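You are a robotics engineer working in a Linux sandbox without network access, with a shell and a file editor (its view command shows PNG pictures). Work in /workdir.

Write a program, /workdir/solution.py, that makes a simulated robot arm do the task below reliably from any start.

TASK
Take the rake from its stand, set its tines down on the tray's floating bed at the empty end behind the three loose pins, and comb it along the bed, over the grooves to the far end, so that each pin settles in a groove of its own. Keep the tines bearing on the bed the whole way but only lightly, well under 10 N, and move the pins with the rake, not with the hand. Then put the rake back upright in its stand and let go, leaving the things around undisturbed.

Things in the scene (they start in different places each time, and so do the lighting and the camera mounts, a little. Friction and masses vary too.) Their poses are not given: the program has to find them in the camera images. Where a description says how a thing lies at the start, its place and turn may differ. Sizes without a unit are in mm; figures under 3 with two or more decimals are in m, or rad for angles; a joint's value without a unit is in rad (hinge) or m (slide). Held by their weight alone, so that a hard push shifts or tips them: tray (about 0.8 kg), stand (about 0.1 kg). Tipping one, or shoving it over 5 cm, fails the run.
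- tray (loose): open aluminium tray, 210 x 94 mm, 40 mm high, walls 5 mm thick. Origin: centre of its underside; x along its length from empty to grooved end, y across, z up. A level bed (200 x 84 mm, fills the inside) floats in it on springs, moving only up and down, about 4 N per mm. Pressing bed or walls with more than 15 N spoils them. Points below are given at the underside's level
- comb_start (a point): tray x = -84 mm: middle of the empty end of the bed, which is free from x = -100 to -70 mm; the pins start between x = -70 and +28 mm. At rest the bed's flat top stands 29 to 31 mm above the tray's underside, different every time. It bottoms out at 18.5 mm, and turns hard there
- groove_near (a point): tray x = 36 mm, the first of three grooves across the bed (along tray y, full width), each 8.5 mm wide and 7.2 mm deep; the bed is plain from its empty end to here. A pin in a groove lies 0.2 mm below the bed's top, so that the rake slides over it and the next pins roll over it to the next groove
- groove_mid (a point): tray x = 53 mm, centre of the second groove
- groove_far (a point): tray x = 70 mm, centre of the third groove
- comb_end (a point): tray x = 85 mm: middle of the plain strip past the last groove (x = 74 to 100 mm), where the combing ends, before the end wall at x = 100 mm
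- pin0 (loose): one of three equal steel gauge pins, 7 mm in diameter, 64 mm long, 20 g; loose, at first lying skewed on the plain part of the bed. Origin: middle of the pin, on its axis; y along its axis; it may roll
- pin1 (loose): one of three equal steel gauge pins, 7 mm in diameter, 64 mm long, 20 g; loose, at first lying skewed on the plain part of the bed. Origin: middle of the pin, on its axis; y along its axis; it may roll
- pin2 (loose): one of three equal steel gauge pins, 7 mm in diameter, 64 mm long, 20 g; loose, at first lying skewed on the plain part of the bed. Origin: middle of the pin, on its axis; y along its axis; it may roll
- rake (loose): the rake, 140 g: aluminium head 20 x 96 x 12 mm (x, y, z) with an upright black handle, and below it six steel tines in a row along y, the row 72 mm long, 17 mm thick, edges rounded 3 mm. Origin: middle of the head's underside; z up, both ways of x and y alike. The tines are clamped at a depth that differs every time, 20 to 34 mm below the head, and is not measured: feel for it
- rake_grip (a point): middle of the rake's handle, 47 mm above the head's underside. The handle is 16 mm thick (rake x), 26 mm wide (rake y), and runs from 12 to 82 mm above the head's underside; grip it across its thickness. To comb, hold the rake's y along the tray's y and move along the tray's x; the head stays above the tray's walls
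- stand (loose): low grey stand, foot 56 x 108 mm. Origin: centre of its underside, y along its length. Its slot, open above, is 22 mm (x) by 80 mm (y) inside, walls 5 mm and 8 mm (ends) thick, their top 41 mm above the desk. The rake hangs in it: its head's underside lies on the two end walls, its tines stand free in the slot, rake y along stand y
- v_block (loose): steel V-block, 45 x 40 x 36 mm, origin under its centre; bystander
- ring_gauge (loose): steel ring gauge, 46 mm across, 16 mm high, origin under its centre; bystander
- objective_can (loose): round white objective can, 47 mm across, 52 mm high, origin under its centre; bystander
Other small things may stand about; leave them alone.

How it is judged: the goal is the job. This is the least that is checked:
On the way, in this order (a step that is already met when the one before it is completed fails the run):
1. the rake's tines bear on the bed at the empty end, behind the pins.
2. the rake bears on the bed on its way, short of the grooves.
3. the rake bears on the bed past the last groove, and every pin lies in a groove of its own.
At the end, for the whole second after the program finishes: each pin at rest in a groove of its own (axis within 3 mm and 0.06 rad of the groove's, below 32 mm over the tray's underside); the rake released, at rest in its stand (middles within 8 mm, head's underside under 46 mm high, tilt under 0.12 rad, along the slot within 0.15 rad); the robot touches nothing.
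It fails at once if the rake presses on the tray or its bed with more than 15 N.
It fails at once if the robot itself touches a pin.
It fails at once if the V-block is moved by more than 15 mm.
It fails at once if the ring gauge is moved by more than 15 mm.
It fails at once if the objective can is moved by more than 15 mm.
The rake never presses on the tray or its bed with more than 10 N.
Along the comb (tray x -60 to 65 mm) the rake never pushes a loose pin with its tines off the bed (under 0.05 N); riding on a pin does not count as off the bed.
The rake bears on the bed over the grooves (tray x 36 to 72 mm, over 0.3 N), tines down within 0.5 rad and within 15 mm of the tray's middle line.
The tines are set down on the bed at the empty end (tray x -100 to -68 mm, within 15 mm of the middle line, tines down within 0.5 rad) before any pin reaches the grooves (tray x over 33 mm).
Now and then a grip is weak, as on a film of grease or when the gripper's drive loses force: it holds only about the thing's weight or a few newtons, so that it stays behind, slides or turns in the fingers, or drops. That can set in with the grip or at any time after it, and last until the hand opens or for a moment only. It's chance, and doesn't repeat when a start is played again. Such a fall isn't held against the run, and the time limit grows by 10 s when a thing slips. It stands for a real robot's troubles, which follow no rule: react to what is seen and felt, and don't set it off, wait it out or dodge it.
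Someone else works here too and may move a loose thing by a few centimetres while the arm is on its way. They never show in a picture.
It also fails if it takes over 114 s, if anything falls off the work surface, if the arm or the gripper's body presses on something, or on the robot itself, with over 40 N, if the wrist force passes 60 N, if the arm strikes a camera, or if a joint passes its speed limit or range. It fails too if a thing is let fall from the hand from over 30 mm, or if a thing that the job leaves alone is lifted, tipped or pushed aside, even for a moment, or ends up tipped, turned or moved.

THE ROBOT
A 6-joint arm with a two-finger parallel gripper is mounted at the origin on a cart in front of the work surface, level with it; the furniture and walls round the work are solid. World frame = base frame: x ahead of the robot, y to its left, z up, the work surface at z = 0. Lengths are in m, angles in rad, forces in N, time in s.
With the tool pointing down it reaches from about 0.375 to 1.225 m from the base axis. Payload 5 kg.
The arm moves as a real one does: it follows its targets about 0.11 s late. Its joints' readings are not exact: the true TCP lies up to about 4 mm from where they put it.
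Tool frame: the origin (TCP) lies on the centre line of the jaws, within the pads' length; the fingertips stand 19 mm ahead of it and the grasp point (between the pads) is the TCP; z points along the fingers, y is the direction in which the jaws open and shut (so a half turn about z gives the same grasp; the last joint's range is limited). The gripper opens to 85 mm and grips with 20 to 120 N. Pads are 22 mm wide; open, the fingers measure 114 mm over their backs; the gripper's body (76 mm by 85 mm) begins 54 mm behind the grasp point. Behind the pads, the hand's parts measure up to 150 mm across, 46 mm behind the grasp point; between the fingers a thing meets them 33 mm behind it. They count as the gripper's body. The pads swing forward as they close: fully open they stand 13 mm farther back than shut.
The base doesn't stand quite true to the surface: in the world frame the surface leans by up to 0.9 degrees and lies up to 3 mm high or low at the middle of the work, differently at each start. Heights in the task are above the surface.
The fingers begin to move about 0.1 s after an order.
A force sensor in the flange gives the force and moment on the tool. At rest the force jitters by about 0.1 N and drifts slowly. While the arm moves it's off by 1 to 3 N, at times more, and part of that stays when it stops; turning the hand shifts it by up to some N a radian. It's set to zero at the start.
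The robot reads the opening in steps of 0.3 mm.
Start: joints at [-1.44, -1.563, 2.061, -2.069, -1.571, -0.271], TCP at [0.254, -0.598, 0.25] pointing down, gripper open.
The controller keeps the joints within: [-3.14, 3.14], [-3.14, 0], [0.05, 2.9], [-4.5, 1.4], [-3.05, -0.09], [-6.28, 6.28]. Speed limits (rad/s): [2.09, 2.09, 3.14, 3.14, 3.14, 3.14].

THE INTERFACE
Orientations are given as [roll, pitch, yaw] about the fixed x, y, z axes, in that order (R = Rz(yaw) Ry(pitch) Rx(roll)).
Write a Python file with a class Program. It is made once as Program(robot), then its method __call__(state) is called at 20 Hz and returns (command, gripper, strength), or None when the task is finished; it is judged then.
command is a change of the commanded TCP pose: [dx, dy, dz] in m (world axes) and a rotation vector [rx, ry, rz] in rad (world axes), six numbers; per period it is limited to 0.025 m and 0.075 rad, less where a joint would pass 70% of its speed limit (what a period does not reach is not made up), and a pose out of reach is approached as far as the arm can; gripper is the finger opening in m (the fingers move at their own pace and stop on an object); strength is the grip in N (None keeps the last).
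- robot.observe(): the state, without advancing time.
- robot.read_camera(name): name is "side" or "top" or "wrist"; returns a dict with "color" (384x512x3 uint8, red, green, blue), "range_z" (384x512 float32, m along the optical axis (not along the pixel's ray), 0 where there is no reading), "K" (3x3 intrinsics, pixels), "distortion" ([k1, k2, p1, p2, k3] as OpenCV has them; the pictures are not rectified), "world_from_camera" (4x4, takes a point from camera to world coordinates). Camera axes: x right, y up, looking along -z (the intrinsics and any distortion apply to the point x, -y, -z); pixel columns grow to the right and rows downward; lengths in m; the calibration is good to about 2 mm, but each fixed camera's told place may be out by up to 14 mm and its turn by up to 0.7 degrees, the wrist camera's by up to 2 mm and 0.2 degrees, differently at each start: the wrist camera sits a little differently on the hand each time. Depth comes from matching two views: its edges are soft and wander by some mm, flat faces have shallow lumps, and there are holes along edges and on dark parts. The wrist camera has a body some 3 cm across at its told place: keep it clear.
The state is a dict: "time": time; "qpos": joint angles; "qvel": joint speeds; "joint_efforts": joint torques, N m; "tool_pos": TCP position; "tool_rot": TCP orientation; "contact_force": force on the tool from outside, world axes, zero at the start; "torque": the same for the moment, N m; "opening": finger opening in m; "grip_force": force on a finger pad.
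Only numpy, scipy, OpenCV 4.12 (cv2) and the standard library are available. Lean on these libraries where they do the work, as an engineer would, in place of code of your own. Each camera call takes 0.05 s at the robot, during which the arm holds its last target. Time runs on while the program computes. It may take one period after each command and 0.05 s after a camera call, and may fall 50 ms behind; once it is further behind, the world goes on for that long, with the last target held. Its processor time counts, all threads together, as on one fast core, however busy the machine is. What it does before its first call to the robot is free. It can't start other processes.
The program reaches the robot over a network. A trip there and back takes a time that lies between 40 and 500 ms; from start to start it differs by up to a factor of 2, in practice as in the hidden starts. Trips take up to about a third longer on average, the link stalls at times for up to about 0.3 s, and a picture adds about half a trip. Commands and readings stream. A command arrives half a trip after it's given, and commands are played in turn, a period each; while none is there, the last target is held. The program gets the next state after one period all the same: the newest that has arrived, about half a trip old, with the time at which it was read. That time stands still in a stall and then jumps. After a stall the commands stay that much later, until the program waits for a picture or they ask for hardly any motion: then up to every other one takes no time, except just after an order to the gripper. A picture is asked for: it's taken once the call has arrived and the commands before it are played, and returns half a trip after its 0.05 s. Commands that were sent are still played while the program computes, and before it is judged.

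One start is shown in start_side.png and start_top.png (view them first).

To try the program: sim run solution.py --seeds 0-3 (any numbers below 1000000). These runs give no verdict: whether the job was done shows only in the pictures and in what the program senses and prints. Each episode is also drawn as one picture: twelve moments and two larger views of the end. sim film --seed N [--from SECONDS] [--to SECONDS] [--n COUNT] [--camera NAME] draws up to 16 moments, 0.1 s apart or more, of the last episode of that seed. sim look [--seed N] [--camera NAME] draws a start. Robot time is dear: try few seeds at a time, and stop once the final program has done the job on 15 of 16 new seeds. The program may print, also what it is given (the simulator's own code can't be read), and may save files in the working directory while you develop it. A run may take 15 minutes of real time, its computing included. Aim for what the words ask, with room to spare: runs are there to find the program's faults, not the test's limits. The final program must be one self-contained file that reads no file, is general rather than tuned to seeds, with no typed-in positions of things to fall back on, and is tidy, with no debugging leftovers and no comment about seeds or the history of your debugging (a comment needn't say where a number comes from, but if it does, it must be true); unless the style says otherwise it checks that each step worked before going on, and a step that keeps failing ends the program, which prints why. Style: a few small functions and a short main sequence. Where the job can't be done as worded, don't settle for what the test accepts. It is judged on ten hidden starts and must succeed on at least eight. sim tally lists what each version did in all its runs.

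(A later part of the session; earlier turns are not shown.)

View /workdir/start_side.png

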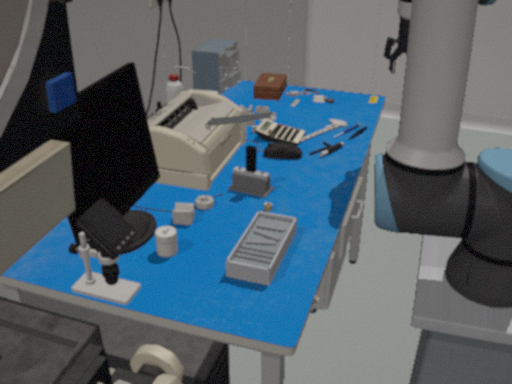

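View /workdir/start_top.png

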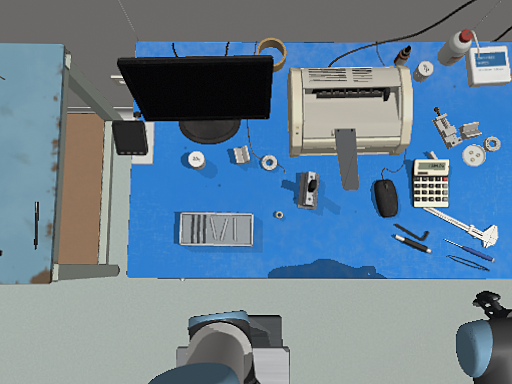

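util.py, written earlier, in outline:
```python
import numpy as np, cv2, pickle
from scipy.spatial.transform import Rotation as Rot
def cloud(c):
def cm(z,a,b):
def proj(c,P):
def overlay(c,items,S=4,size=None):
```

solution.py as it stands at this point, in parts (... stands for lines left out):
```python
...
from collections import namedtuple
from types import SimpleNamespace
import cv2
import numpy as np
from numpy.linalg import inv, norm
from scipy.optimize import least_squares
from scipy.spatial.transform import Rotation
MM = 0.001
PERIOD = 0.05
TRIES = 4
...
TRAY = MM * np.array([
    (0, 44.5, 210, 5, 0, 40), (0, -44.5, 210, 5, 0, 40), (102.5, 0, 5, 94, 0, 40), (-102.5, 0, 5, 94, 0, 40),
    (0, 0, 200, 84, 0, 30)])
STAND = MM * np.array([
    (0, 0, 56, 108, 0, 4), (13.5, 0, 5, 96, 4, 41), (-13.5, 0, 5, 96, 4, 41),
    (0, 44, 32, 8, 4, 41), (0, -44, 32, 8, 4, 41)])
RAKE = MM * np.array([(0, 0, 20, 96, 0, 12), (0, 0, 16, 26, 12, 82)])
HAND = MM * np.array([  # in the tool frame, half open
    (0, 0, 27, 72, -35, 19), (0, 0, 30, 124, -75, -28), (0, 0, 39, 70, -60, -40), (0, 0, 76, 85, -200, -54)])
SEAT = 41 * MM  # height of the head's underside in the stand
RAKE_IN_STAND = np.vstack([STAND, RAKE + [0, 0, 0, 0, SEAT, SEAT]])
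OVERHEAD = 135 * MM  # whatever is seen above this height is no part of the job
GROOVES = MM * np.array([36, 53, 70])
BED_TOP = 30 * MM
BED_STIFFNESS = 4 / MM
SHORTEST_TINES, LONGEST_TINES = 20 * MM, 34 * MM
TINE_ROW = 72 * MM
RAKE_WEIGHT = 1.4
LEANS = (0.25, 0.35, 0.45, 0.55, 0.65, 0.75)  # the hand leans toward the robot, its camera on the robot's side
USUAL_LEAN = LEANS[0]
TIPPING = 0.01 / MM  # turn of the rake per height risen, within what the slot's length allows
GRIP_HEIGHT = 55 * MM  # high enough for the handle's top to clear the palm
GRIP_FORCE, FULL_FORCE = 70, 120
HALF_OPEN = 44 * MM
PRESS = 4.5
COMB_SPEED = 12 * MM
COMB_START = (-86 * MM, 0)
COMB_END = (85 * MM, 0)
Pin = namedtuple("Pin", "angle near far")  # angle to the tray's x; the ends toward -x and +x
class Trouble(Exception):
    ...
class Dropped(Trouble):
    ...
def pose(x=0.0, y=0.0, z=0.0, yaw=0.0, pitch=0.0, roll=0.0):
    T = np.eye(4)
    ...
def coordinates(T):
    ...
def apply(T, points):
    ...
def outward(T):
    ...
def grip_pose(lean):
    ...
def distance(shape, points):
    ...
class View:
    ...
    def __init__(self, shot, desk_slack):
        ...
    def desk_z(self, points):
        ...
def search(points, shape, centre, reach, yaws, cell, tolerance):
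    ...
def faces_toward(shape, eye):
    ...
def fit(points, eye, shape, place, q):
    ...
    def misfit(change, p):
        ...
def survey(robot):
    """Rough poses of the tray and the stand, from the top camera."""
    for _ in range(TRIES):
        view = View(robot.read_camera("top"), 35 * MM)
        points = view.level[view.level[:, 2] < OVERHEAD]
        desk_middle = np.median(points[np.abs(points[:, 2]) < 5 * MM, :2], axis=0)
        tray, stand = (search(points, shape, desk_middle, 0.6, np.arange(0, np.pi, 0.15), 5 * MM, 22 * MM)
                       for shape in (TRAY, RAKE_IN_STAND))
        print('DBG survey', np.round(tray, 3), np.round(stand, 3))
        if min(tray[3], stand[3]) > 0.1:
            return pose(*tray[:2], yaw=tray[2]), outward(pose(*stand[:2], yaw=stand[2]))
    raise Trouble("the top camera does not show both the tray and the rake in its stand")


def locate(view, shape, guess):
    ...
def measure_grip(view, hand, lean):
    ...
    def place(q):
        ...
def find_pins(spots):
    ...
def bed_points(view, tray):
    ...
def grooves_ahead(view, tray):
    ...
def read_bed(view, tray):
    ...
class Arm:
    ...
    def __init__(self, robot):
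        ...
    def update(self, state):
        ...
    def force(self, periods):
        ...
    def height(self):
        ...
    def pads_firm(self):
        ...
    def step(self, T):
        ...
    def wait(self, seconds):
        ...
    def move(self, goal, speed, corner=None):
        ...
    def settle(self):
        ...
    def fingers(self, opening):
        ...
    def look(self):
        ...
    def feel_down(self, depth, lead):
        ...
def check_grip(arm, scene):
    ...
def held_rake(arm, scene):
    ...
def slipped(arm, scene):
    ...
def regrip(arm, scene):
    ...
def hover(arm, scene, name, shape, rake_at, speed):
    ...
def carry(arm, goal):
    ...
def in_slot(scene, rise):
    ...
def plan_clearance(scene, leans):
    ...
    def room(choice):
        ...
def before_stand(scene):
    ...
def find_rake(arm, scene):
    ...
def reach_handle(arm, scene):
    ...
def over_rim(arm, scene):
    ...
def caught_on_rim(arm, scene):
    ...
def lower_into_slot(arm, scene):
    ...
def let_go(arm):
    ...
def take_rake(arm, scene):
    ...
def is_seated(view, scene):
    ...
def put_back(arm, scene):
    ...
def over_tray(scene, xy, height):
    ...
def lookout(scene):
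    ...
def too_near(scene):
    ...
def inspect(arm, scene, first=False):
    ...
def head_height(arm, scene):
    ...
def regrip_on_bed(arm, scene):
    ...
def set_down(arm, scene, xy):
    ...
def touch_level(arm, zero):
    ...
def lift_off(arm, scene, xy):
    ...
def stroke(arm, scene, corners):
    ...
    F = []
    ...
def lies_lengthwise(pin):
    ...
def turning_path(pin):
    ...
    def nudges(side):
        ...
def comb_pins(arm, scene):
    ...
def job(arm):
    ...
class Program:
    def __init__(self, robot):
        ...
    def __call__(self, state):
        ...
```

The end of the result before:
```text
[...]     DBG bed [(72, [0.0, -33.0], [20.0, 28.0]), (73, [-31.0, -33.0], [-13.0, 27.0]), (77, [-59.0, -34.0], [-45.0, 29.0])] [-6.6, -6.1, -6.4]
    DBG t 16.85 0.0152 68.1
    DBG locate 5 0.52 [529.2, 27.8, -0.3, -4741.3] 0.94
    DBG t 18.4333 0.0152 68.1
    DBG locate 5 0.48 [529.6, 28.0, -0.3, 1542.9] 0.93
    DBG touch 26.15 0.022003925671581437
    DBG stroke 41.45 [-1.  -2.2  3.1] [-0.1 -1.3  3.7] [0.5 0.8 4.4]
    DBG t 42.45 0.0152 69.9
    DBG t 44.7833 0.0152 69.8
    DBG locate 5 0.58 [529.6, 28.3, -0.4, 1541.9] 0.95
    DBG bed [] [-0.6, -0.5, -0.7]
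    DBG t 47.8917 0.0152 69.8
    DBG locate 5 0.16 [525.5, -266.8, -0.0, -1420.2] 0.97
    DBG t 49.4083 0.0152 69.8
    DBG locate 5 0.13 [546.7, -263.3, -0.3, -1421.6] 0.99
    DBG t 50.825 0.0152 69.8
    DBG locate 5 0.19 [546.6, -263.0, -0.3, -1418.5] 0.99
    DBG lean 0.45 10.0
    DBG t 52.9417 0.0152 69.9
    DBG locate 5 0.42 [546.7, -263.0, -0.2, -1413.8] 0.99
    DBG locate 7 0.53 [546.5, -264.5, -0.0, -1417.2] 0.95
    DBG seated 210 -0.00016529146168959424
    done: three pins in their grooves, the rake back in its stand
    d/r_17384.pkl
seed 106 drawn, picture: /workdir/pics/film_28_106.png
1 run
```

```bash
cd /workdir; sed -i 's/desk_middle, 0.6,/desk_middle, 0.7,/' solution.py; cp solution.py solution_dbg.py; grep -v -E "DBG|^    F = \[\]|F.append" solution_dbg.py > solution.py; awk 'length>120{print FILENAME": "FNR}' solution.py; sed -n '255,640p' solution.py
```

```text
solution.py: 343
    """The tray's pose or its half turn, whichever has x pointing at the grooves."""
    p = bed_points(view, tray)
    return tray if np.median(p[p[:, 2] < -4 * MM, 0]) > 0 else tray @ pose(yaw=np.pi)


def read_bed(view, tray):
    """The pins that lie on top of the bed, and how many grooves are filled."""
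    p = bed_points(view, tray)
    floors = [p[(np.abs(p[:, 0] - x) < 1.5 * MM) & (np.abs(p[:, 1]) < 25 * MM), 2] for x in GROOVES]
    pins = find_pins(p[p[:, 2] > 3.2 * MM, :2])
    return pins, sum(len(z) > 10 and np.median(z) > -3.5 * MM for z in floors)


# ---------------------------------------------------------------- moving

class Arm:
    """The commanded pose of the hand, the latest readings, and the basic motions."""

    def __init__(self, robot):
        self.robot, self.forces, self.opening = robot, [], 85 * MM
        self.holding = self.weak = False  # weak: the pads' force has sagged since the fingers shut
        self.update(robot.observe())
        self.target = pose(*self.state["tool_pos"], *self.state["tool_rot"][::-1])

    def update(self, state):
        self.state = state
        self.forces.append(np.array(state["contact_force"]))
        self.weak = self.holding and (self.weak or not self.pads_firm())

    def force(self, periods):
        return np.mean(self.forces[-periods:], axis=0)

    def height(self):
        return self.state["tool_pos"][2]

    def pads_firm(self):
        return self.state["grip_force"] > 0.8 * GRIP_FORCE

    def step(self, T):
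        turn = Rotation.from_matrix(T[:3, :3] @ self.target[:3, :3].T).as_rotvec()
        command, self.target = np.r_[T[:3, 3] - self.target[:3, 3], turn], T
        yield command, self.opening, FULL_FORCE if self.weak else GRIP_FORCE

    def wait(self, seconds):
        for _ in range(round(seconds / PERIOD)):
            yield from self.step(self.target)

    def move(self, goal, speed, corner=None):
        """Move smoothly, straight or in a curve that cuts the given corner."""
        a, b = coordinates(self.target), coordinates(goal)
        middle = (a + b) / 2
        if corner is not None:
            middle[:3] = corner
        seconds = 0.25 + max(norm(b[:3] - a[:3]) / speed, norm(b[3:] - a[3:]) / 0.8)
        for u in (1 - np.cos(np.linspace(0, np.pi, int(seconds / PERIOD) + 1)[1:])) / 2:
            yield from self.step(pose(*((1 - u) ** 2 * a + 2 * u * (1 - u) * middle + u ** 2 * b)))

    def settle(self):
        for _ in range(60):
            yield from self.step(self.target)
            if norm(self.state["tool_pos"] - self.target[:3, 3]) < 0.6 * MM and norm(self.state["qvel"]) < 0.01:
                return
        raise Trouble("the arm does not reach its target")

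    def fingers(self, opening):
        """Open the fingers, or shut them with opening 0, and wait until they stand still."""
        self.opening, self.holding, self.weak, readings = opening, False, False, []
        for _ in range(30):
            yield from self.step(self.target)
            readings.append(self.state["opening"])
            there = abs(readings[-1] - opening) < 2 * MM or (opening == 0 and self.pads_firm())
            if there and len(readings) > 4 and np.ptp(readings[-3:]) < 0.5 * MM:
                break
        self.holding = opening == 0

    def look(self):
        yield from self.settle()
        return View(self.robot.read_camera("wrist"), 12 * MM)

    def feel_down(self, depth, lead):
        """Go down until something pushes back; gives the force read before that, or None if nothing did.

        The target is never more than `lead` below the last reading, which bounds the force however late it is.
        """
        yield from self.settle()
        yield from self.wait(0.3)
        first, floor = len(self.forces) - 6, self.target[2, 3] - depth
        for _ in range(400):
            zero = np.median(self.forces[max(first, len(self.forces) - 50):max(first + 6, len(self.forces) - 8)], axis=0)
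            if self.force(2)[2] - zero[2] > 1.6:
                return zero
            if self.height() < floor + 0.2 * MM:
                break
            z = max(self.target[2, 3] - 0.2 * MM, self.height() - lead, floor)
            yield from self.step(pose(z=z - self.target[2, 3]) @ self.target)
        return None


# ---------------------------------------------------------------- the rake in the hand

def check_grip(arm, scene):
    """Look, and note how the rake now sits in the hand. Gives the view."""
    for _ in range(2):
        view = yield from arm.look()
        grip = measure_grip(view, arm.target, scene.lean) if arm.state["opening"] > 10 * MM else None
        if grip is not None:
            scene.grip = grip
            return view
    raise Dropped("the rake has fallen from the hand")


def held_rake(arm, scene):
    return arm.target @ inv(scene.grip)


def slipped(arm, scene):
    shift = grip_pose(scene.lean) @ inv(scene.grip)
    return abs(shift[2, 3]) > 2.5 * MM or abs(shift[2, 1]) > 0.035 or arm.weak


def regrip(arm, scene):
    """Grip the rake afresh where it rests between the fingers. Gives the force to be read with it hanging free."""
    print("the rake slid in the fingers; gripping again")
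    yield from check_grip(arm, scene)
    for _ in range(TRIES):
        hand = held_rake(arm, scene) @ grip_pose(scene.lean)
        yield from arm.fingers(28 * MM)
        yield from arm.move(hand, 0.04)
        yield from arm.settle()
        yield from arm.wait(0.25)
        zero = arm.force(5) - [0, 0, RAKE_WEIGHT]
        yield from arm.fingers(0)
        yield from check_grip(arm, scene)
        if not arm.weak:
            return zero
    raise Trouble("the fingers keep failing to grip the rake")


def hover(arm, scene, name, shape, rake_at, speed):
    """Hold the rake at rake_at(), looking again at the named thing until in line with it or the rake has slid down."""
    for _ in range(TRIES):
        yield from arm.move(rake_at() @ scene.grip, speed)
        view = yield from check_grip(arm, scene)
        found = locate(view, shape, getattr(scene, name))
        if found is not None:
            setattr(scene, name, found)
            error = inv(rake_at()) @ held_rake(arm, scene)
            in_line = norm(error[:2, 3]) < 4 * MM and abs(error[1, 0]) < 0.04
            if in_line or error[2, 3] < -4 * MM:
                return
    raise Trouble(f"the {name} is not found under the rake")


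def carry(arm, goal):
    """Go between stand and tray along the side nearer the robot, clear of what stands behind them."""
    near, far = sorted([arm.target[:3, 3], goal[:3, 3]], key=lambda p: p[0])
    yield from arm.move(goal, 0.16, corner=[near[0], far[1], max(near[2], far[2])])


# ---------------------------------------------------------------- at the stand

def in_slot(scene, rise):
    """The rake's pose with its tines raised this far in the slot; it tips toward the robot as it rises, if need be."""
    roll = scene.tipping * rise
    tips = pose(y=5 * MM * roll, z=SEAT - scene.tines + rise + TINE_ROW / 2 * np.sin(roll), roll=roll)
    return scene.stand @ tips @ pose(z=scene.tines)


def plan_clearance(scene, leans):
    """Choose the least of these leans, and tipping if needed, that keeps hand and rake clear of anything overhead."""
    def room(choice):
        scene.lean, scene.tipping = choice
        rakes = [in_slot(scene, rise) for rise in np.linspace(0, 40 * MM, 6)]
        return min(distance(shape, apply(inv(rake @ offset), scene.overhead)).min(initial=10 * MM)
                   for rake in rakes for shape, offset in ((RAKE, np.eye(4)), (HAND, grip_pose(scene.lean))))

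    choices = [(lean, 0) for lean in leans if lean < 0.5] + [(lean, TIPPING) for lean in leans]
    scene.lean, scene.tipping = max(choices, key=room)


def before_stand(scene):
    """The rake's pose on its way in or out: clear of any overhang, and aside so as not to hide the stand."""
    return scene.stand @ pose(-45 * MM, (-80 if scene.tipping else -30) * MM, SEAT + 48 * MM)


def find_rake(arm, scene):
    """Look down on the rake, and note what overhangs it."""
    for _ in range(TRIES):
        yield from arm.move(scene.stand @ pose(y=-10 * MM, z=205 * MM) @ grip_pose(USUAL_LEAN), 0.25)
        view = yield from arm.look()
        found = locate(view, RAKE_IN_STAND, scene.stand)
        if found is not None:
            scene.stand = found
            near = norm(view.points[:, :2] - found[:2, 3], axis=1) < 0.18
            tops = view.points[near & (view.level[:, 2] > OVERHEAD) & (view.level[:, 2] < 0.21)][::6]
            scene.overhead = np.vstack([tops, tops - [0, 0, 12 * MM]])  # its underside is not seen
            return
    raise Trouble("the wrist camera does not find the rake in its stand")


def reach_handle(arm, scene):
    """Bring the open fingers round the handle, looking again just short of it."""
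    arm.opening = HALF_OPEN
    for _ in range(TRIES):
        plan_clearance(scene, LEANS)
        scene.grip, aimed_at = grip_pose(scene.lean), scene.stand
        hand = scene.stand @ pose(z=SEAT) @ scene.grip
        behind = max(70 * MM, norm(arm.target[:3, 3] - hand[:3, 3]) * 0.9)
        yield from arm.move(hand @ pose(z=-70 * MM), 0.15, corner=(hand @ pose(z=-behind))[:3, 3])
        found = locate((yield from arm.look()), RAKE_IN_STAND, scene.stand)
        if found is not None:
            scene.stand = found
            if norm(found[:2, 3] - aimed_at[:2, 3]) < 6 * MM:
                yield from arm.move(found @ pose(z=SEAT) @ scene.grip, 0.08)
                return (yield from arm.settle())
    raise Trouble("the rake is not found standing still in its stand")


def over_rim(arm, scene):
    """How far the lowest tine is above the stand's walls."""
    tips = np.array([(0, y, -scene.tines) for y in (-TINE_ROW / 2, TINE_ROW / 2)])
    return apply(inv(scene.stand) @ held_rake(arm, scene), tips)[:, 2].min() - SEAT


def caught_on_rim(arm, scene):
    """Whether the rake rests on the stand other than upright in its slot."""
    upright = abs((inv(scene.stand) @ held_rake(arm, scene))[2, 1]) < 0.08
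    return (-5 * MM if upright else -np.inf) < over_rim(arm, scene) < 1.5 * MM


def lower_into_slot(arm, scene):
    """Feel the tines through the slot's mouth and the head onto the end walls. False if they catch."""
    if over_rim(arm, scene) > -3 * MM:
        yield from arm.move(in_slot(scene, scene.tines + 2 * MM) @ scene.grip, 0.03)
        if (yield from arm.feel_down(6 * MM, 0.7 * MM)) is not None:
            return False
    yield from arm.move(in_slot(scene, 1.5 * MM) @ scene.grip, 0.03)
    yield from arm.feel_down(3 * MM, 0.35 * MM)
    return True


def let_go(arm):
    yield from arm.fingers(HALF_OPEN)
    yield from arm.move(arm.target @ pose(z=-70 * MM), 0.1)


def take_rake(arm, scene):
    """Grip the rake and lift it out; if it stays behind or slides, set it back and grip afresh."""
    for _ in range(TRIES):
        yield from reach_handle(arm, scene)
        yield from arm.fingers(0)
        yield from arm.move(in_slot(scene, scene.tines + 4 * MM) @ scene.grip, 0.04)
        try:
            yield from check_grip(arm, scene)
        except Dropped:
            print("the rake stayed behind; gripping again")
        else:
            if not slipped(arm, scene):
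                return
            print("the rake slid in the fingers; gripping again")
            yield from lower_into_slot(arm, scene)
        yield from let_go(arm)
    raise Trouble("the rake keeps slipping as it is lifted")


def is_seated(view, scene):
    """Whether the handle's top is seen where it belongs over the stand."""
    stand = locate(view, RAKE_IN_STAND, scene.stand)
    if stand is None:
        return False
    p = apply(inv(stand), view.points) - [0, 0, RAKE_IN_STAND[:, 5].max()]
    top = p[np.all(np.abs(p) < np.array([5, 8, 30]) * MM, axis=1), 2]
    return len(top) > 10 and abs(np.median(top)) < 3 * MM


def put_back(arm, scene):
    """Hang the rake in its stand, let go, and see that it is there."""
    yield from hover(arm, scene, "stand", STAND, lambda: before_stand(scene), 0.1)
    plan_clearance(scene, [scene.lean])
    for _ in range(TRIES):
        try:
            yield from hover(arm, scene, "stand", STAND, lambda: in_slot(scene, scene.tines + 5 * MM), 0.08)
            if slipped(arm, scene) and caught_on_rim(arm, scene):
                yield from regrip(arm, scene)
                continue
            if not (yield from lower_into_slot(arm, scene)):
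                continue
        except Dropped:
            print("the rake fell from the hand over its stand")
        yield from let_go(arm)
        if is_seated((yield from arm.look()), scene):
            return
        yield from take_rake(arm, scene)
    raise Trouble("the rake does not go back into its stand")


# ---------------------------------------------------------------- at the tray

def over_tray(scene, xy, height):
    """The rake's pose across the tray, its head's underside at this height."""
    return outward(scene.tray @ pose(*xy, height)) @ pose(yaw=scene.half_turn)


def lookout(scene):
    """The hand's pose from which its camera sees the whole bed past the rake."""
    return over_tray(scene, (-100 * MM, 0), 118 * MM) @ grip_pose(USUAL_LEAN)


def too_near(scene):
    """Whether the elbow cannot fold enough to comb with the hand leaning toward the robot."""
    radius = min(norm(over_tray(scene, xy, 0)[:2, 3]) for xy in (COMB_START, (0, 0), COMB_END))
    return scene.lean > 0.38 + 3.4 * (radius - 0.39)


def inspect(arm, scene, first=False):
    """Locate the tray from the lookout. Gives the loose pins and the number of filled grooves."""
    for _ in range(TRIES):
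        aimed_at = lookout(scene)
        yield from arm.move(aimed_at, 0.15)
        view = yield from check_grip(arm, scene)
        found = locate(view, TRAY, scene.tray)
        if found is not None:
            scene.tray = grooves_ahead(view, found) if first else found
            if norm(lookout(scene)[:2, 3] - aimed_at[:2, 3]) < 30 * MM:
                return read_bed(view, scene.tray)
    raise Trouble("the wrist camera does not find the tray")


def head_height(arm, scene):
    """Height of the head's underside over the tray's, as commanded."""
    return (inv(scene.tray) @ held_rake(arm, scene))[2, 3]


def regrip_on_bed(arm, scene):
    zero = yield from regrip(arm, scene)
    scene.tines = head_height(arm, scene) - BED_TOP
    return zero


def set_down(arm, scene, xy):
    """Feel for the bed, which also tells the tines' depth. Gives the force read off the bed."""
    yield from hover(arm, scene, "tray", TRAY, lambda: over_tray(scene, xy, BED_TOP + scene.tines + 20 * MM), 0.1)
    start = min(BED_TOP + scene.tines + 6 * MM, head_height(arm, scene))
    yield from arm.move(over_tray(scene, xy, start) @ scene.grip, 0.03)
    zero = yield from arm.feel_down(start - BED_TOP - SHORTEST_TINES + 5 * MM, 1.1 * MM)
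    if zero is None:
        yield from check_grip(arm, scene)
        if head_height(arm, scene) < BED_TOP + SHORTEST_TINES - 3 * MM:
            raise Trouble("the tines do not find the bed")
    if zero is None or slipped(arm, scene):
        return (yield from regrip_on_bed(arm, scene))
    scene.tines = head_height(arm, scene) + touch_level(arm, zero) - arm.target[2, 3] - BED_TOP
    return zero


def touch_level(arm, zero):
    """The hand's height at which the tines would just touch the bed, from how far they press it in."""
    return arm.height() + (arm.force(1) - zero)[2] / BED_STIFFNESS


def lift_off(arm, scene, xy):
    """Raise the tines above the walls; if the rake stays behind, grip it afresh where it stands."""
    for _ in range(TRIES):
        bed, before = over_tray(scene, xy, BED_TOP + scene.tines), scene.grip
        yield from arm.move(bed @ pose(z=17 * MM) @ scene.grip, 0.04)
        yield from check_grip(arm, scene)
        if norm(scene.grip[:3, 3] - before[:3, 3]) < 2.5 * MM and not arm.weak:
            return
        yield from arm.move(bed @ pose(z=1.5 * MM) @ scene.grip, 0.02)
        yield from arm.feel_down(4 * MM, 1.1 * MM)
        yield from regrip_on_bed(arm, scene)
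    raise Trouble("the rake keeps slipping as it is lifted off the bed")


def stroke(arm, scene, corners):
    """Set the tines down and draw them through these points of the tray, bearing lightly on the bed."""
    path = np.vstack([np.linspace(a, b, int(norm(np.subtract(b, a)) / (COMB_SPEED * PERIOD)) + 2)[1:]
                      for a, b in zip(corners, corners[1:])])
    path = np.vstack([[corners[0]] * 10, path, [corners[-1]] * 10])
    zero = yield from set_down(arm, scene, corners[0])
    levels = []  # the hand's height at which the tines would just touch the bed
    for i, xy in enumerate(path):
        level = touch_level(arm, zero)
        levels.append(levels[-1] + 0.08 * (level - levels[-1]) if levels else level)
        hand = over_tray(scene, xy, 0) @ scene.grip
        hand[2, 3] = levels[-1] - PRESS / BED_STIFFNESS
```

```bash
cd /workdir; python3 - <<'E'
s=open('solution_dbg.py').read()
def rep(a,b):
    global s
    assert a in s,a
    s=s.replace(a,b)
rep('''            zero = np.median(self.forces[max(first, len(self.forces) - 50):max(first + 6, len(self.forces) - 8)], axis=0)
            if self.force(2)[2] - zero[2] > 1.6:
                return zero
''','''            since = self.forces[first:][-50:]
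            zero = np.median(since[:max(6, len(since) - 8)], axis=0)
            if self.force(2)[2] - zero[2] > 1.6:
                yield from self.wait(0.3)
                if self.force(3)[2] - zero[2] > 1.3:  # it lasts at rest, so it is not the sensor's noise
                    return zero
''')
rep("the rake slid in the fingers; gripping again","the grip slipped or weakened; gripping again")
open('solution_dbg.py','w').write(s)
E
grep -v -E "DBG|^    F = \[\]|F.append" solution_dbg.py > solution.py; sim run solution.py --seeds 200-205
```

```text
seed 200: ran (55.49 s, 2.07 s of it while the program computed)
  peaks (forces smoothed over 0.04 s; joint_speed as a share of its limit): {'wrist_N': 4.2, 'joint_speed': 0.43}
  printed:
    done: three pins in their grooves, the rake back in its stand
seed 201: ran (88.69 s, 2.81 s of it while the program computed)
  peaks (forces smoothed over 0.04 s; joint_speed as a share of its limit): {'wrist_N': 3.81, 'joint_speed': 0.43}
  printed:
    done: three pins in their grooves, the rake back in its stand
seed 202: ran (57.86 s, 1.87 s of it while the program computed)
  peaks (forces smoothed over 0.04 s; joint_speed as a share of its limit): {'wrist_N': 4.42, 'joint_speed': 0.42}
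  printed:
    done: three pins in their grooves, the rake back in its stand
seed 203: ran (60.48 s, 2.03 s of it while the program computed)
  peaks (forces smoothed over 0.04 s; joint_speed as a share of its limit): {'wrist_N': 6.63, 'joint_speed': 0.43}
  printed:
    done: three pins in their grooves, the rake back in its stand
seed 204: ran (55.66 s, 1.98 s of it while the program computed)
  peaks (forces smoothed over 0.04 s; joint_speed as a share of its limit): {'wrist_N': 5.59, 'joint_speed': 0.44}
  printed:
    done: three pins in their grooves, the rake back in its stand
seed 205: ran (55.88 s, 2.05 s of it while the program computed)
  peaks (forces smoothed over 0.04 s; joint_speed as a share of its limit): {'wrist_N': 4.05, 'joint_speed': 0.39}
  printed:
    done: three pins in their grooves, the rake back in its stand
seed 200 drawn, picture: /workdir/pics/film_34_200.png
seed 201 drawn, picture: /workdir/pics/film_34_201.png
seed 202 drawn, picture: /workdir/pics/film_34_202.png
seed 203 drawn, picture: /workdir/pics/film_34_203.png
seed 204 drawn, picture: /workdir/pics/film_34_204.png
seed 205 drawn, picture: /workdir/pics/film_34_205.png
6 run
```

View /workdir/pics/film_34_201.png

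```bash
cd /workdir; sim run solution.py --seeds 206-210
```

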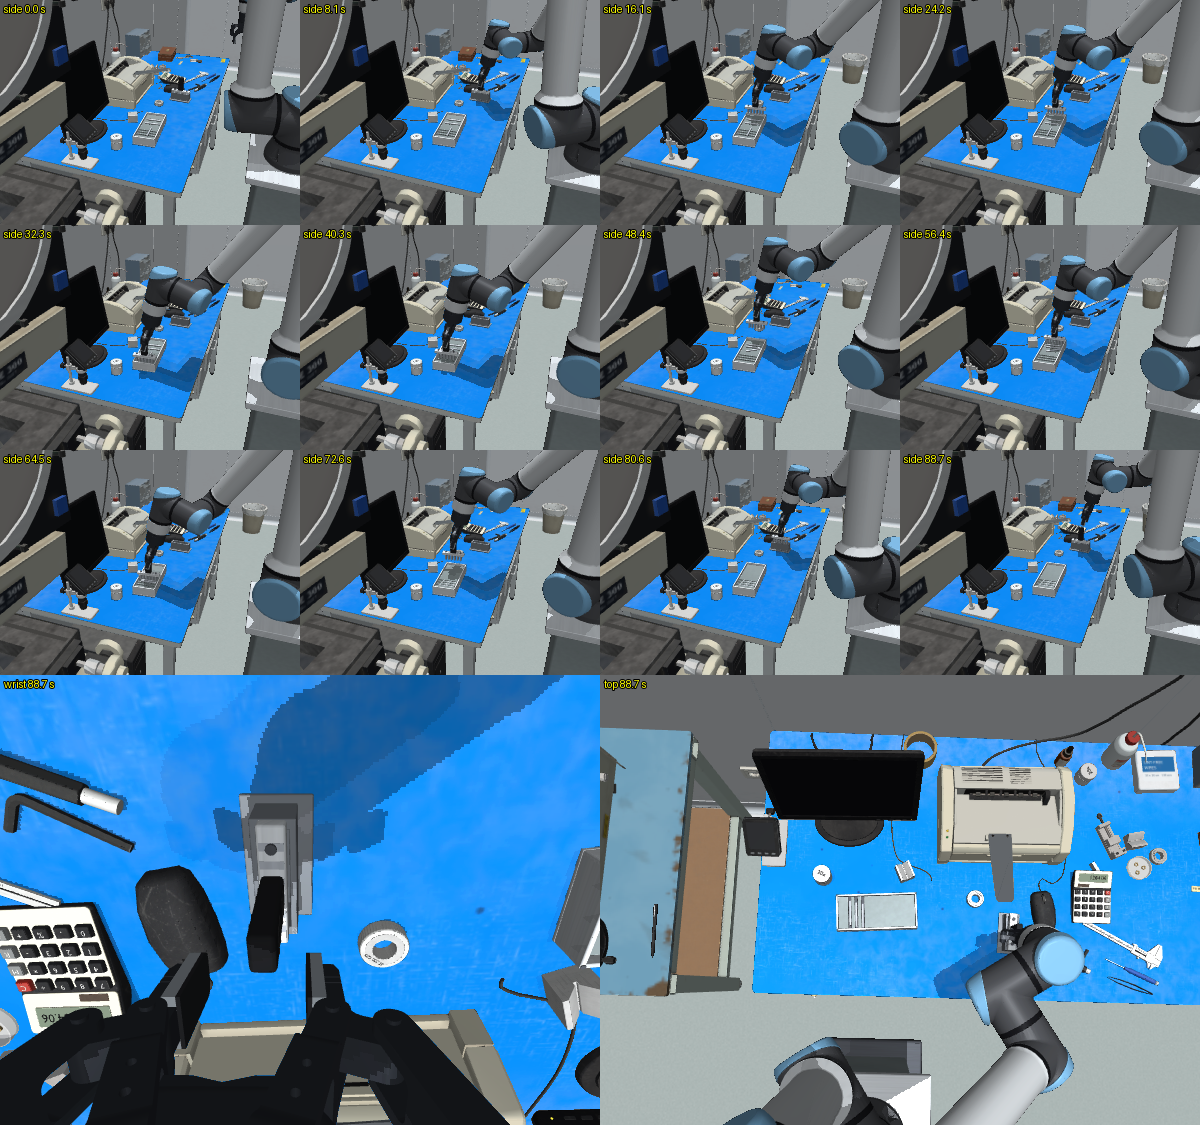

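```text
seed 206: ran (58.53 s, 1.98 s of it while the program computed)
  peaks (forces smoothed over 0.04 s; joint_speed as a share of its limit): {'wrist_N': 3.69, 'joint_speed': 0.44}
  printed:
    done: three pins in their grooves, the rake back in its stand
seed 207: ran (73.14 s, 2.18 s of it while the program computed)
  peaks (forces smoothed over 0.04 s; joint_speed as a share of its limit): {'wrist_N': 4.58, 'joint_speed': 0.42}
  printed:
    the grip slipped or weakened; gripping again
    done: three pins in their grooves, the rake back in its stand
seed 208: ran (61.17 s, 1.85 s of it while the program computed)
  peaks (forces smoothed over 0.04 s; joint_speed as a share of its limit): {'wrist_N': 6.18, 'joint_speed': 0.41}
  printed:
    done: three pins in their grooves, the rake back in its stand
seed 209: ran (62.94 s, 1.9 s of it while the program computed)
  peaks (forces smoothed over 0.04 s; joint_speed as a share of its limit): {'wrist_N': 5.55, 'joint_speed': 0.4}
  printed:
    the grip slipped or weakened; gripping again
    done: three pins in their grooves, the rake back in its stand
seed 210: ran (30.41 s, 1.61 s of it while the program computed)
  peaks (forces smoothed over 0.04 s; joint_speed as a share of its limit): {'wrist_N': 5.14, 'joint_speed': 0.43}
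  printed:
    stopped: a pin lies at an end of the bed, where the tines cannot get behind it
seed 206 drawn, picture: /workdir/pics/film_39_206.png
seed 207 drawn, picture: /workdir/pics/film_39_207.png
seed 208 drawn, picture: /workdir/pics/film_39_208.png
seed 209 drawn, picture: /workdir/pics/film_39_209.png
seed 210 drawn, picture: /workdir/pics/film_39_210.png
5 run
```

```bash
cd /workdir; sim film --seed 210 --from 12 --to 17 --n 4 --camera wrist; ls -t pics | head -1; cp pics/$(ls -t pics | head -1) m.png
```

View /workdir/m.png

View /workdir/pics/film_39_210.png

```text
picture: /workdir/pics/part_4_210.png
part_4_210.png
```

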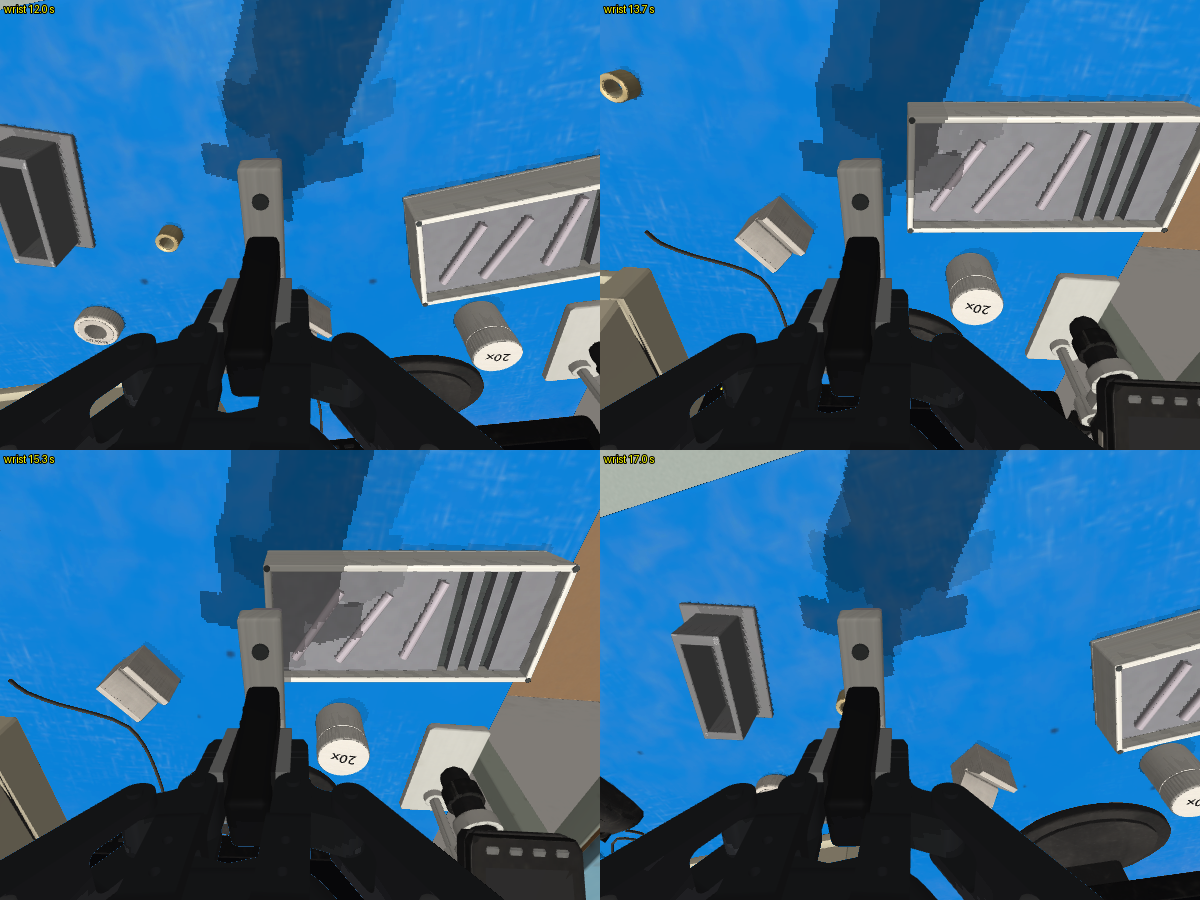

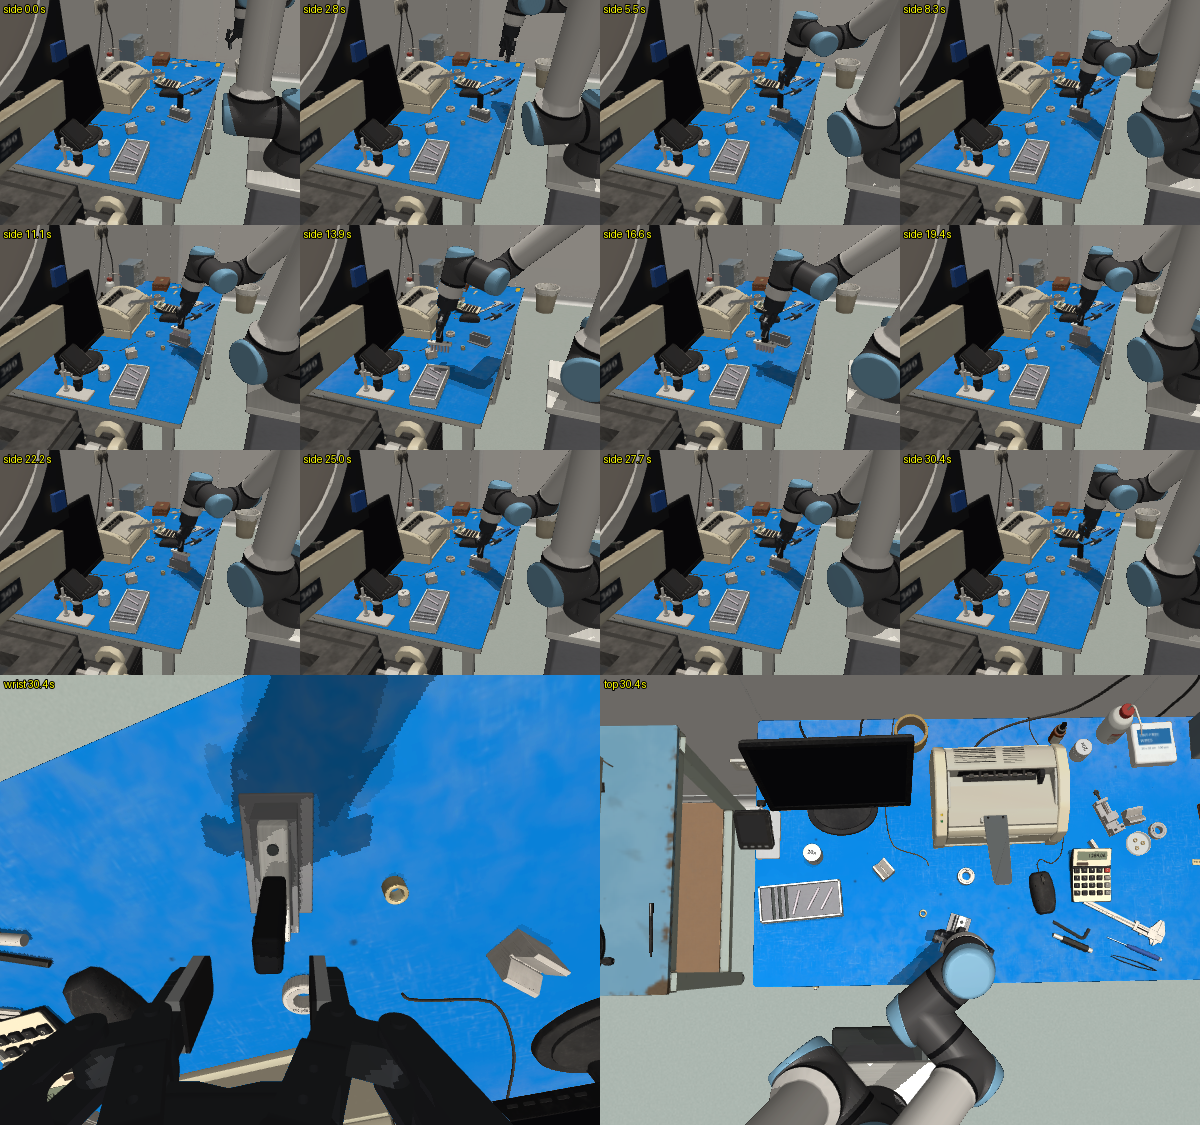

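```bash
cd /workdir; cat solution_dbg.py wrap.txt > dev.py; sim run dev.py --seeds 210 | grep -E "survey|locate|bed|seed|d/r"; sim look --seed 210 --camera top; sim film --seed 210 --from 0 --to 15 --n 16 --camera top; cp pics/$(ls -t pics | head -1) m.png
```

View /workdir/m.png

```text
seed 210: ran (31.24 s, 2.07 s of it while the program computed)
    DBG survey [0.562 0.159 1.65  0.53 ] [ 0.467 -0.241  1.35   0.407]
    DBG locate 7 0.49 [470.7, -209.0, 0.1, -1895.9] 0.89
    DBG locate 7 0.54 [470.2, -211.8, -0.1, -1896.6] 0.94
    DBG locate 5 0.6 [560.2, 188.9, -0.4, -4630.0] 0.91
    DBG locate 5 0.54 [560.0, 188.6, -0.3, -4630.8] 0.92
    DBG bed [(73, [-0.0, -28.0], [19.0, 33.0]), (59, [-85.0, -27.0], [-52.0, 26.0]), (58, [-51.0, -29.0], [-18.0, 24.0])] [-6.9, -6.3, -6.0]
    DBG locate 5 0.38 [469.8, -211.0, -0.2, -1895.8] 0.99
    DBG locate 5 0.43 [470.0, -212.0, -0.1, -1909.9] 0.98
    DBG locate 7 0.55 [470.0, -212.2, -0.1, -1903.3] 0.93
    stopped: a pin lies at an end of the bed, where the tines cannot get behind it
    d/r_72143.pkl
seed 210 drawn, picture: /workdir/pics/film_40_210.png
picture: /workdir/pics/look_38.png
picture: /workdir/pics/part_5_210.png
```

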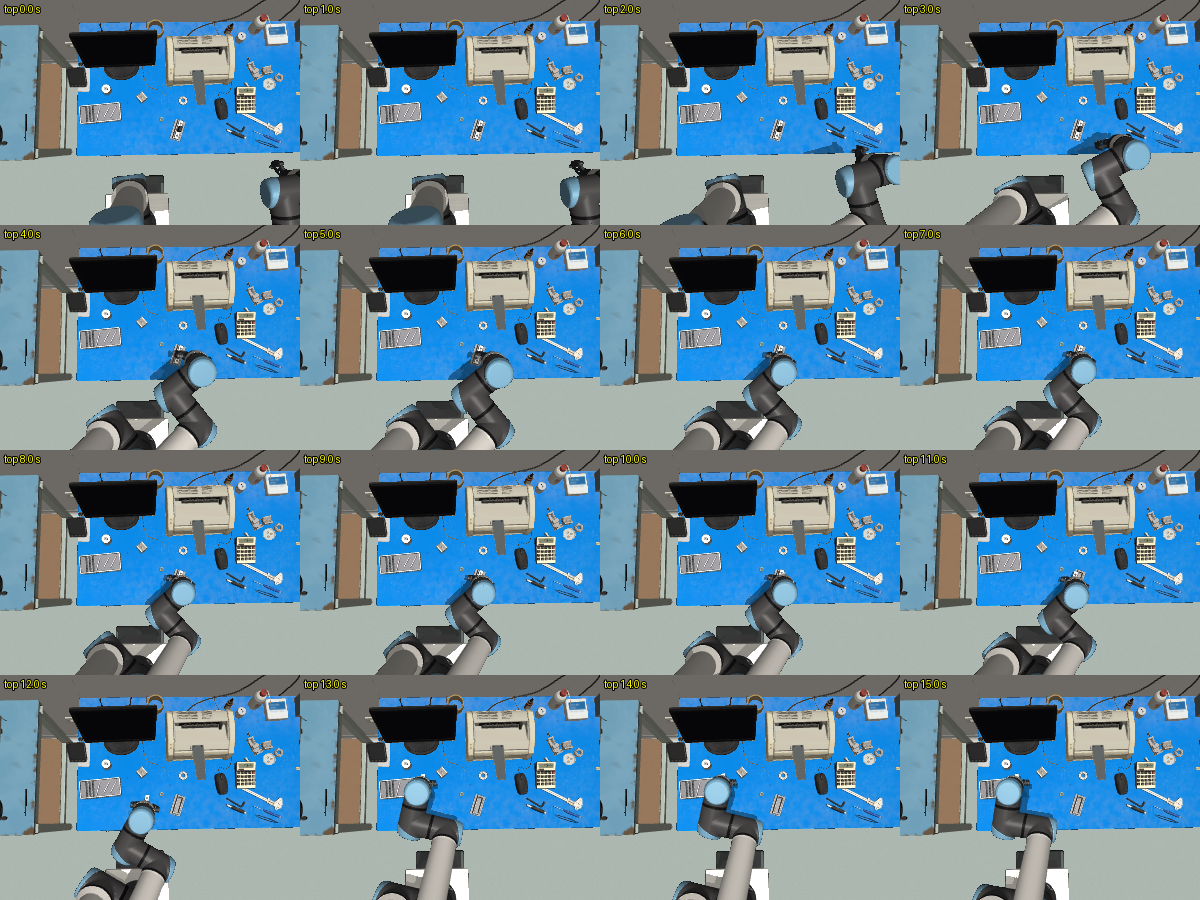

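```bash
cd /workdir; for s in $(seq 300 395); do sim look --seed $s --camera top | awk '{print $2}'; done > looks.txt; cat > t12.py <<'E'
from util import *
ims=[]
for k,f in enumerate(open('looks.txt').read().split()):
    im=cv2.imread(f);h=cv2.cvtColor(im,cv2.COLOR_BGR2HSV)
    m=np.zeros(im.shape[:2],np.uint8);m[150:268,132:310]=(h[150:268,132:310,1]<90);m=cv2.morphologyEx(m,cv2.MORPH_OPEN,np.ones((7,7)))
    c=max(cv2.findContours(m,0,1)[0],key=cv2.contourArea);(x,y),(w,hh),a=cv2.minAreaRect(c)
    if w<hh:a-=90
    M=cv2.getRotationMatrix2D((x,y),a,2.7);M[:,2]+=[115-x,60-y]
    o=cv2.warpAffine(im,M,(230,120),flags=cv2.INTER_CUBIC);cv2.putText(o,str(300+k),(2,12),0,.45,(0,255,255),1);ims.append(o)
sheet(ims,8)
E
python3 t12.py
```

View /workdir/m.png

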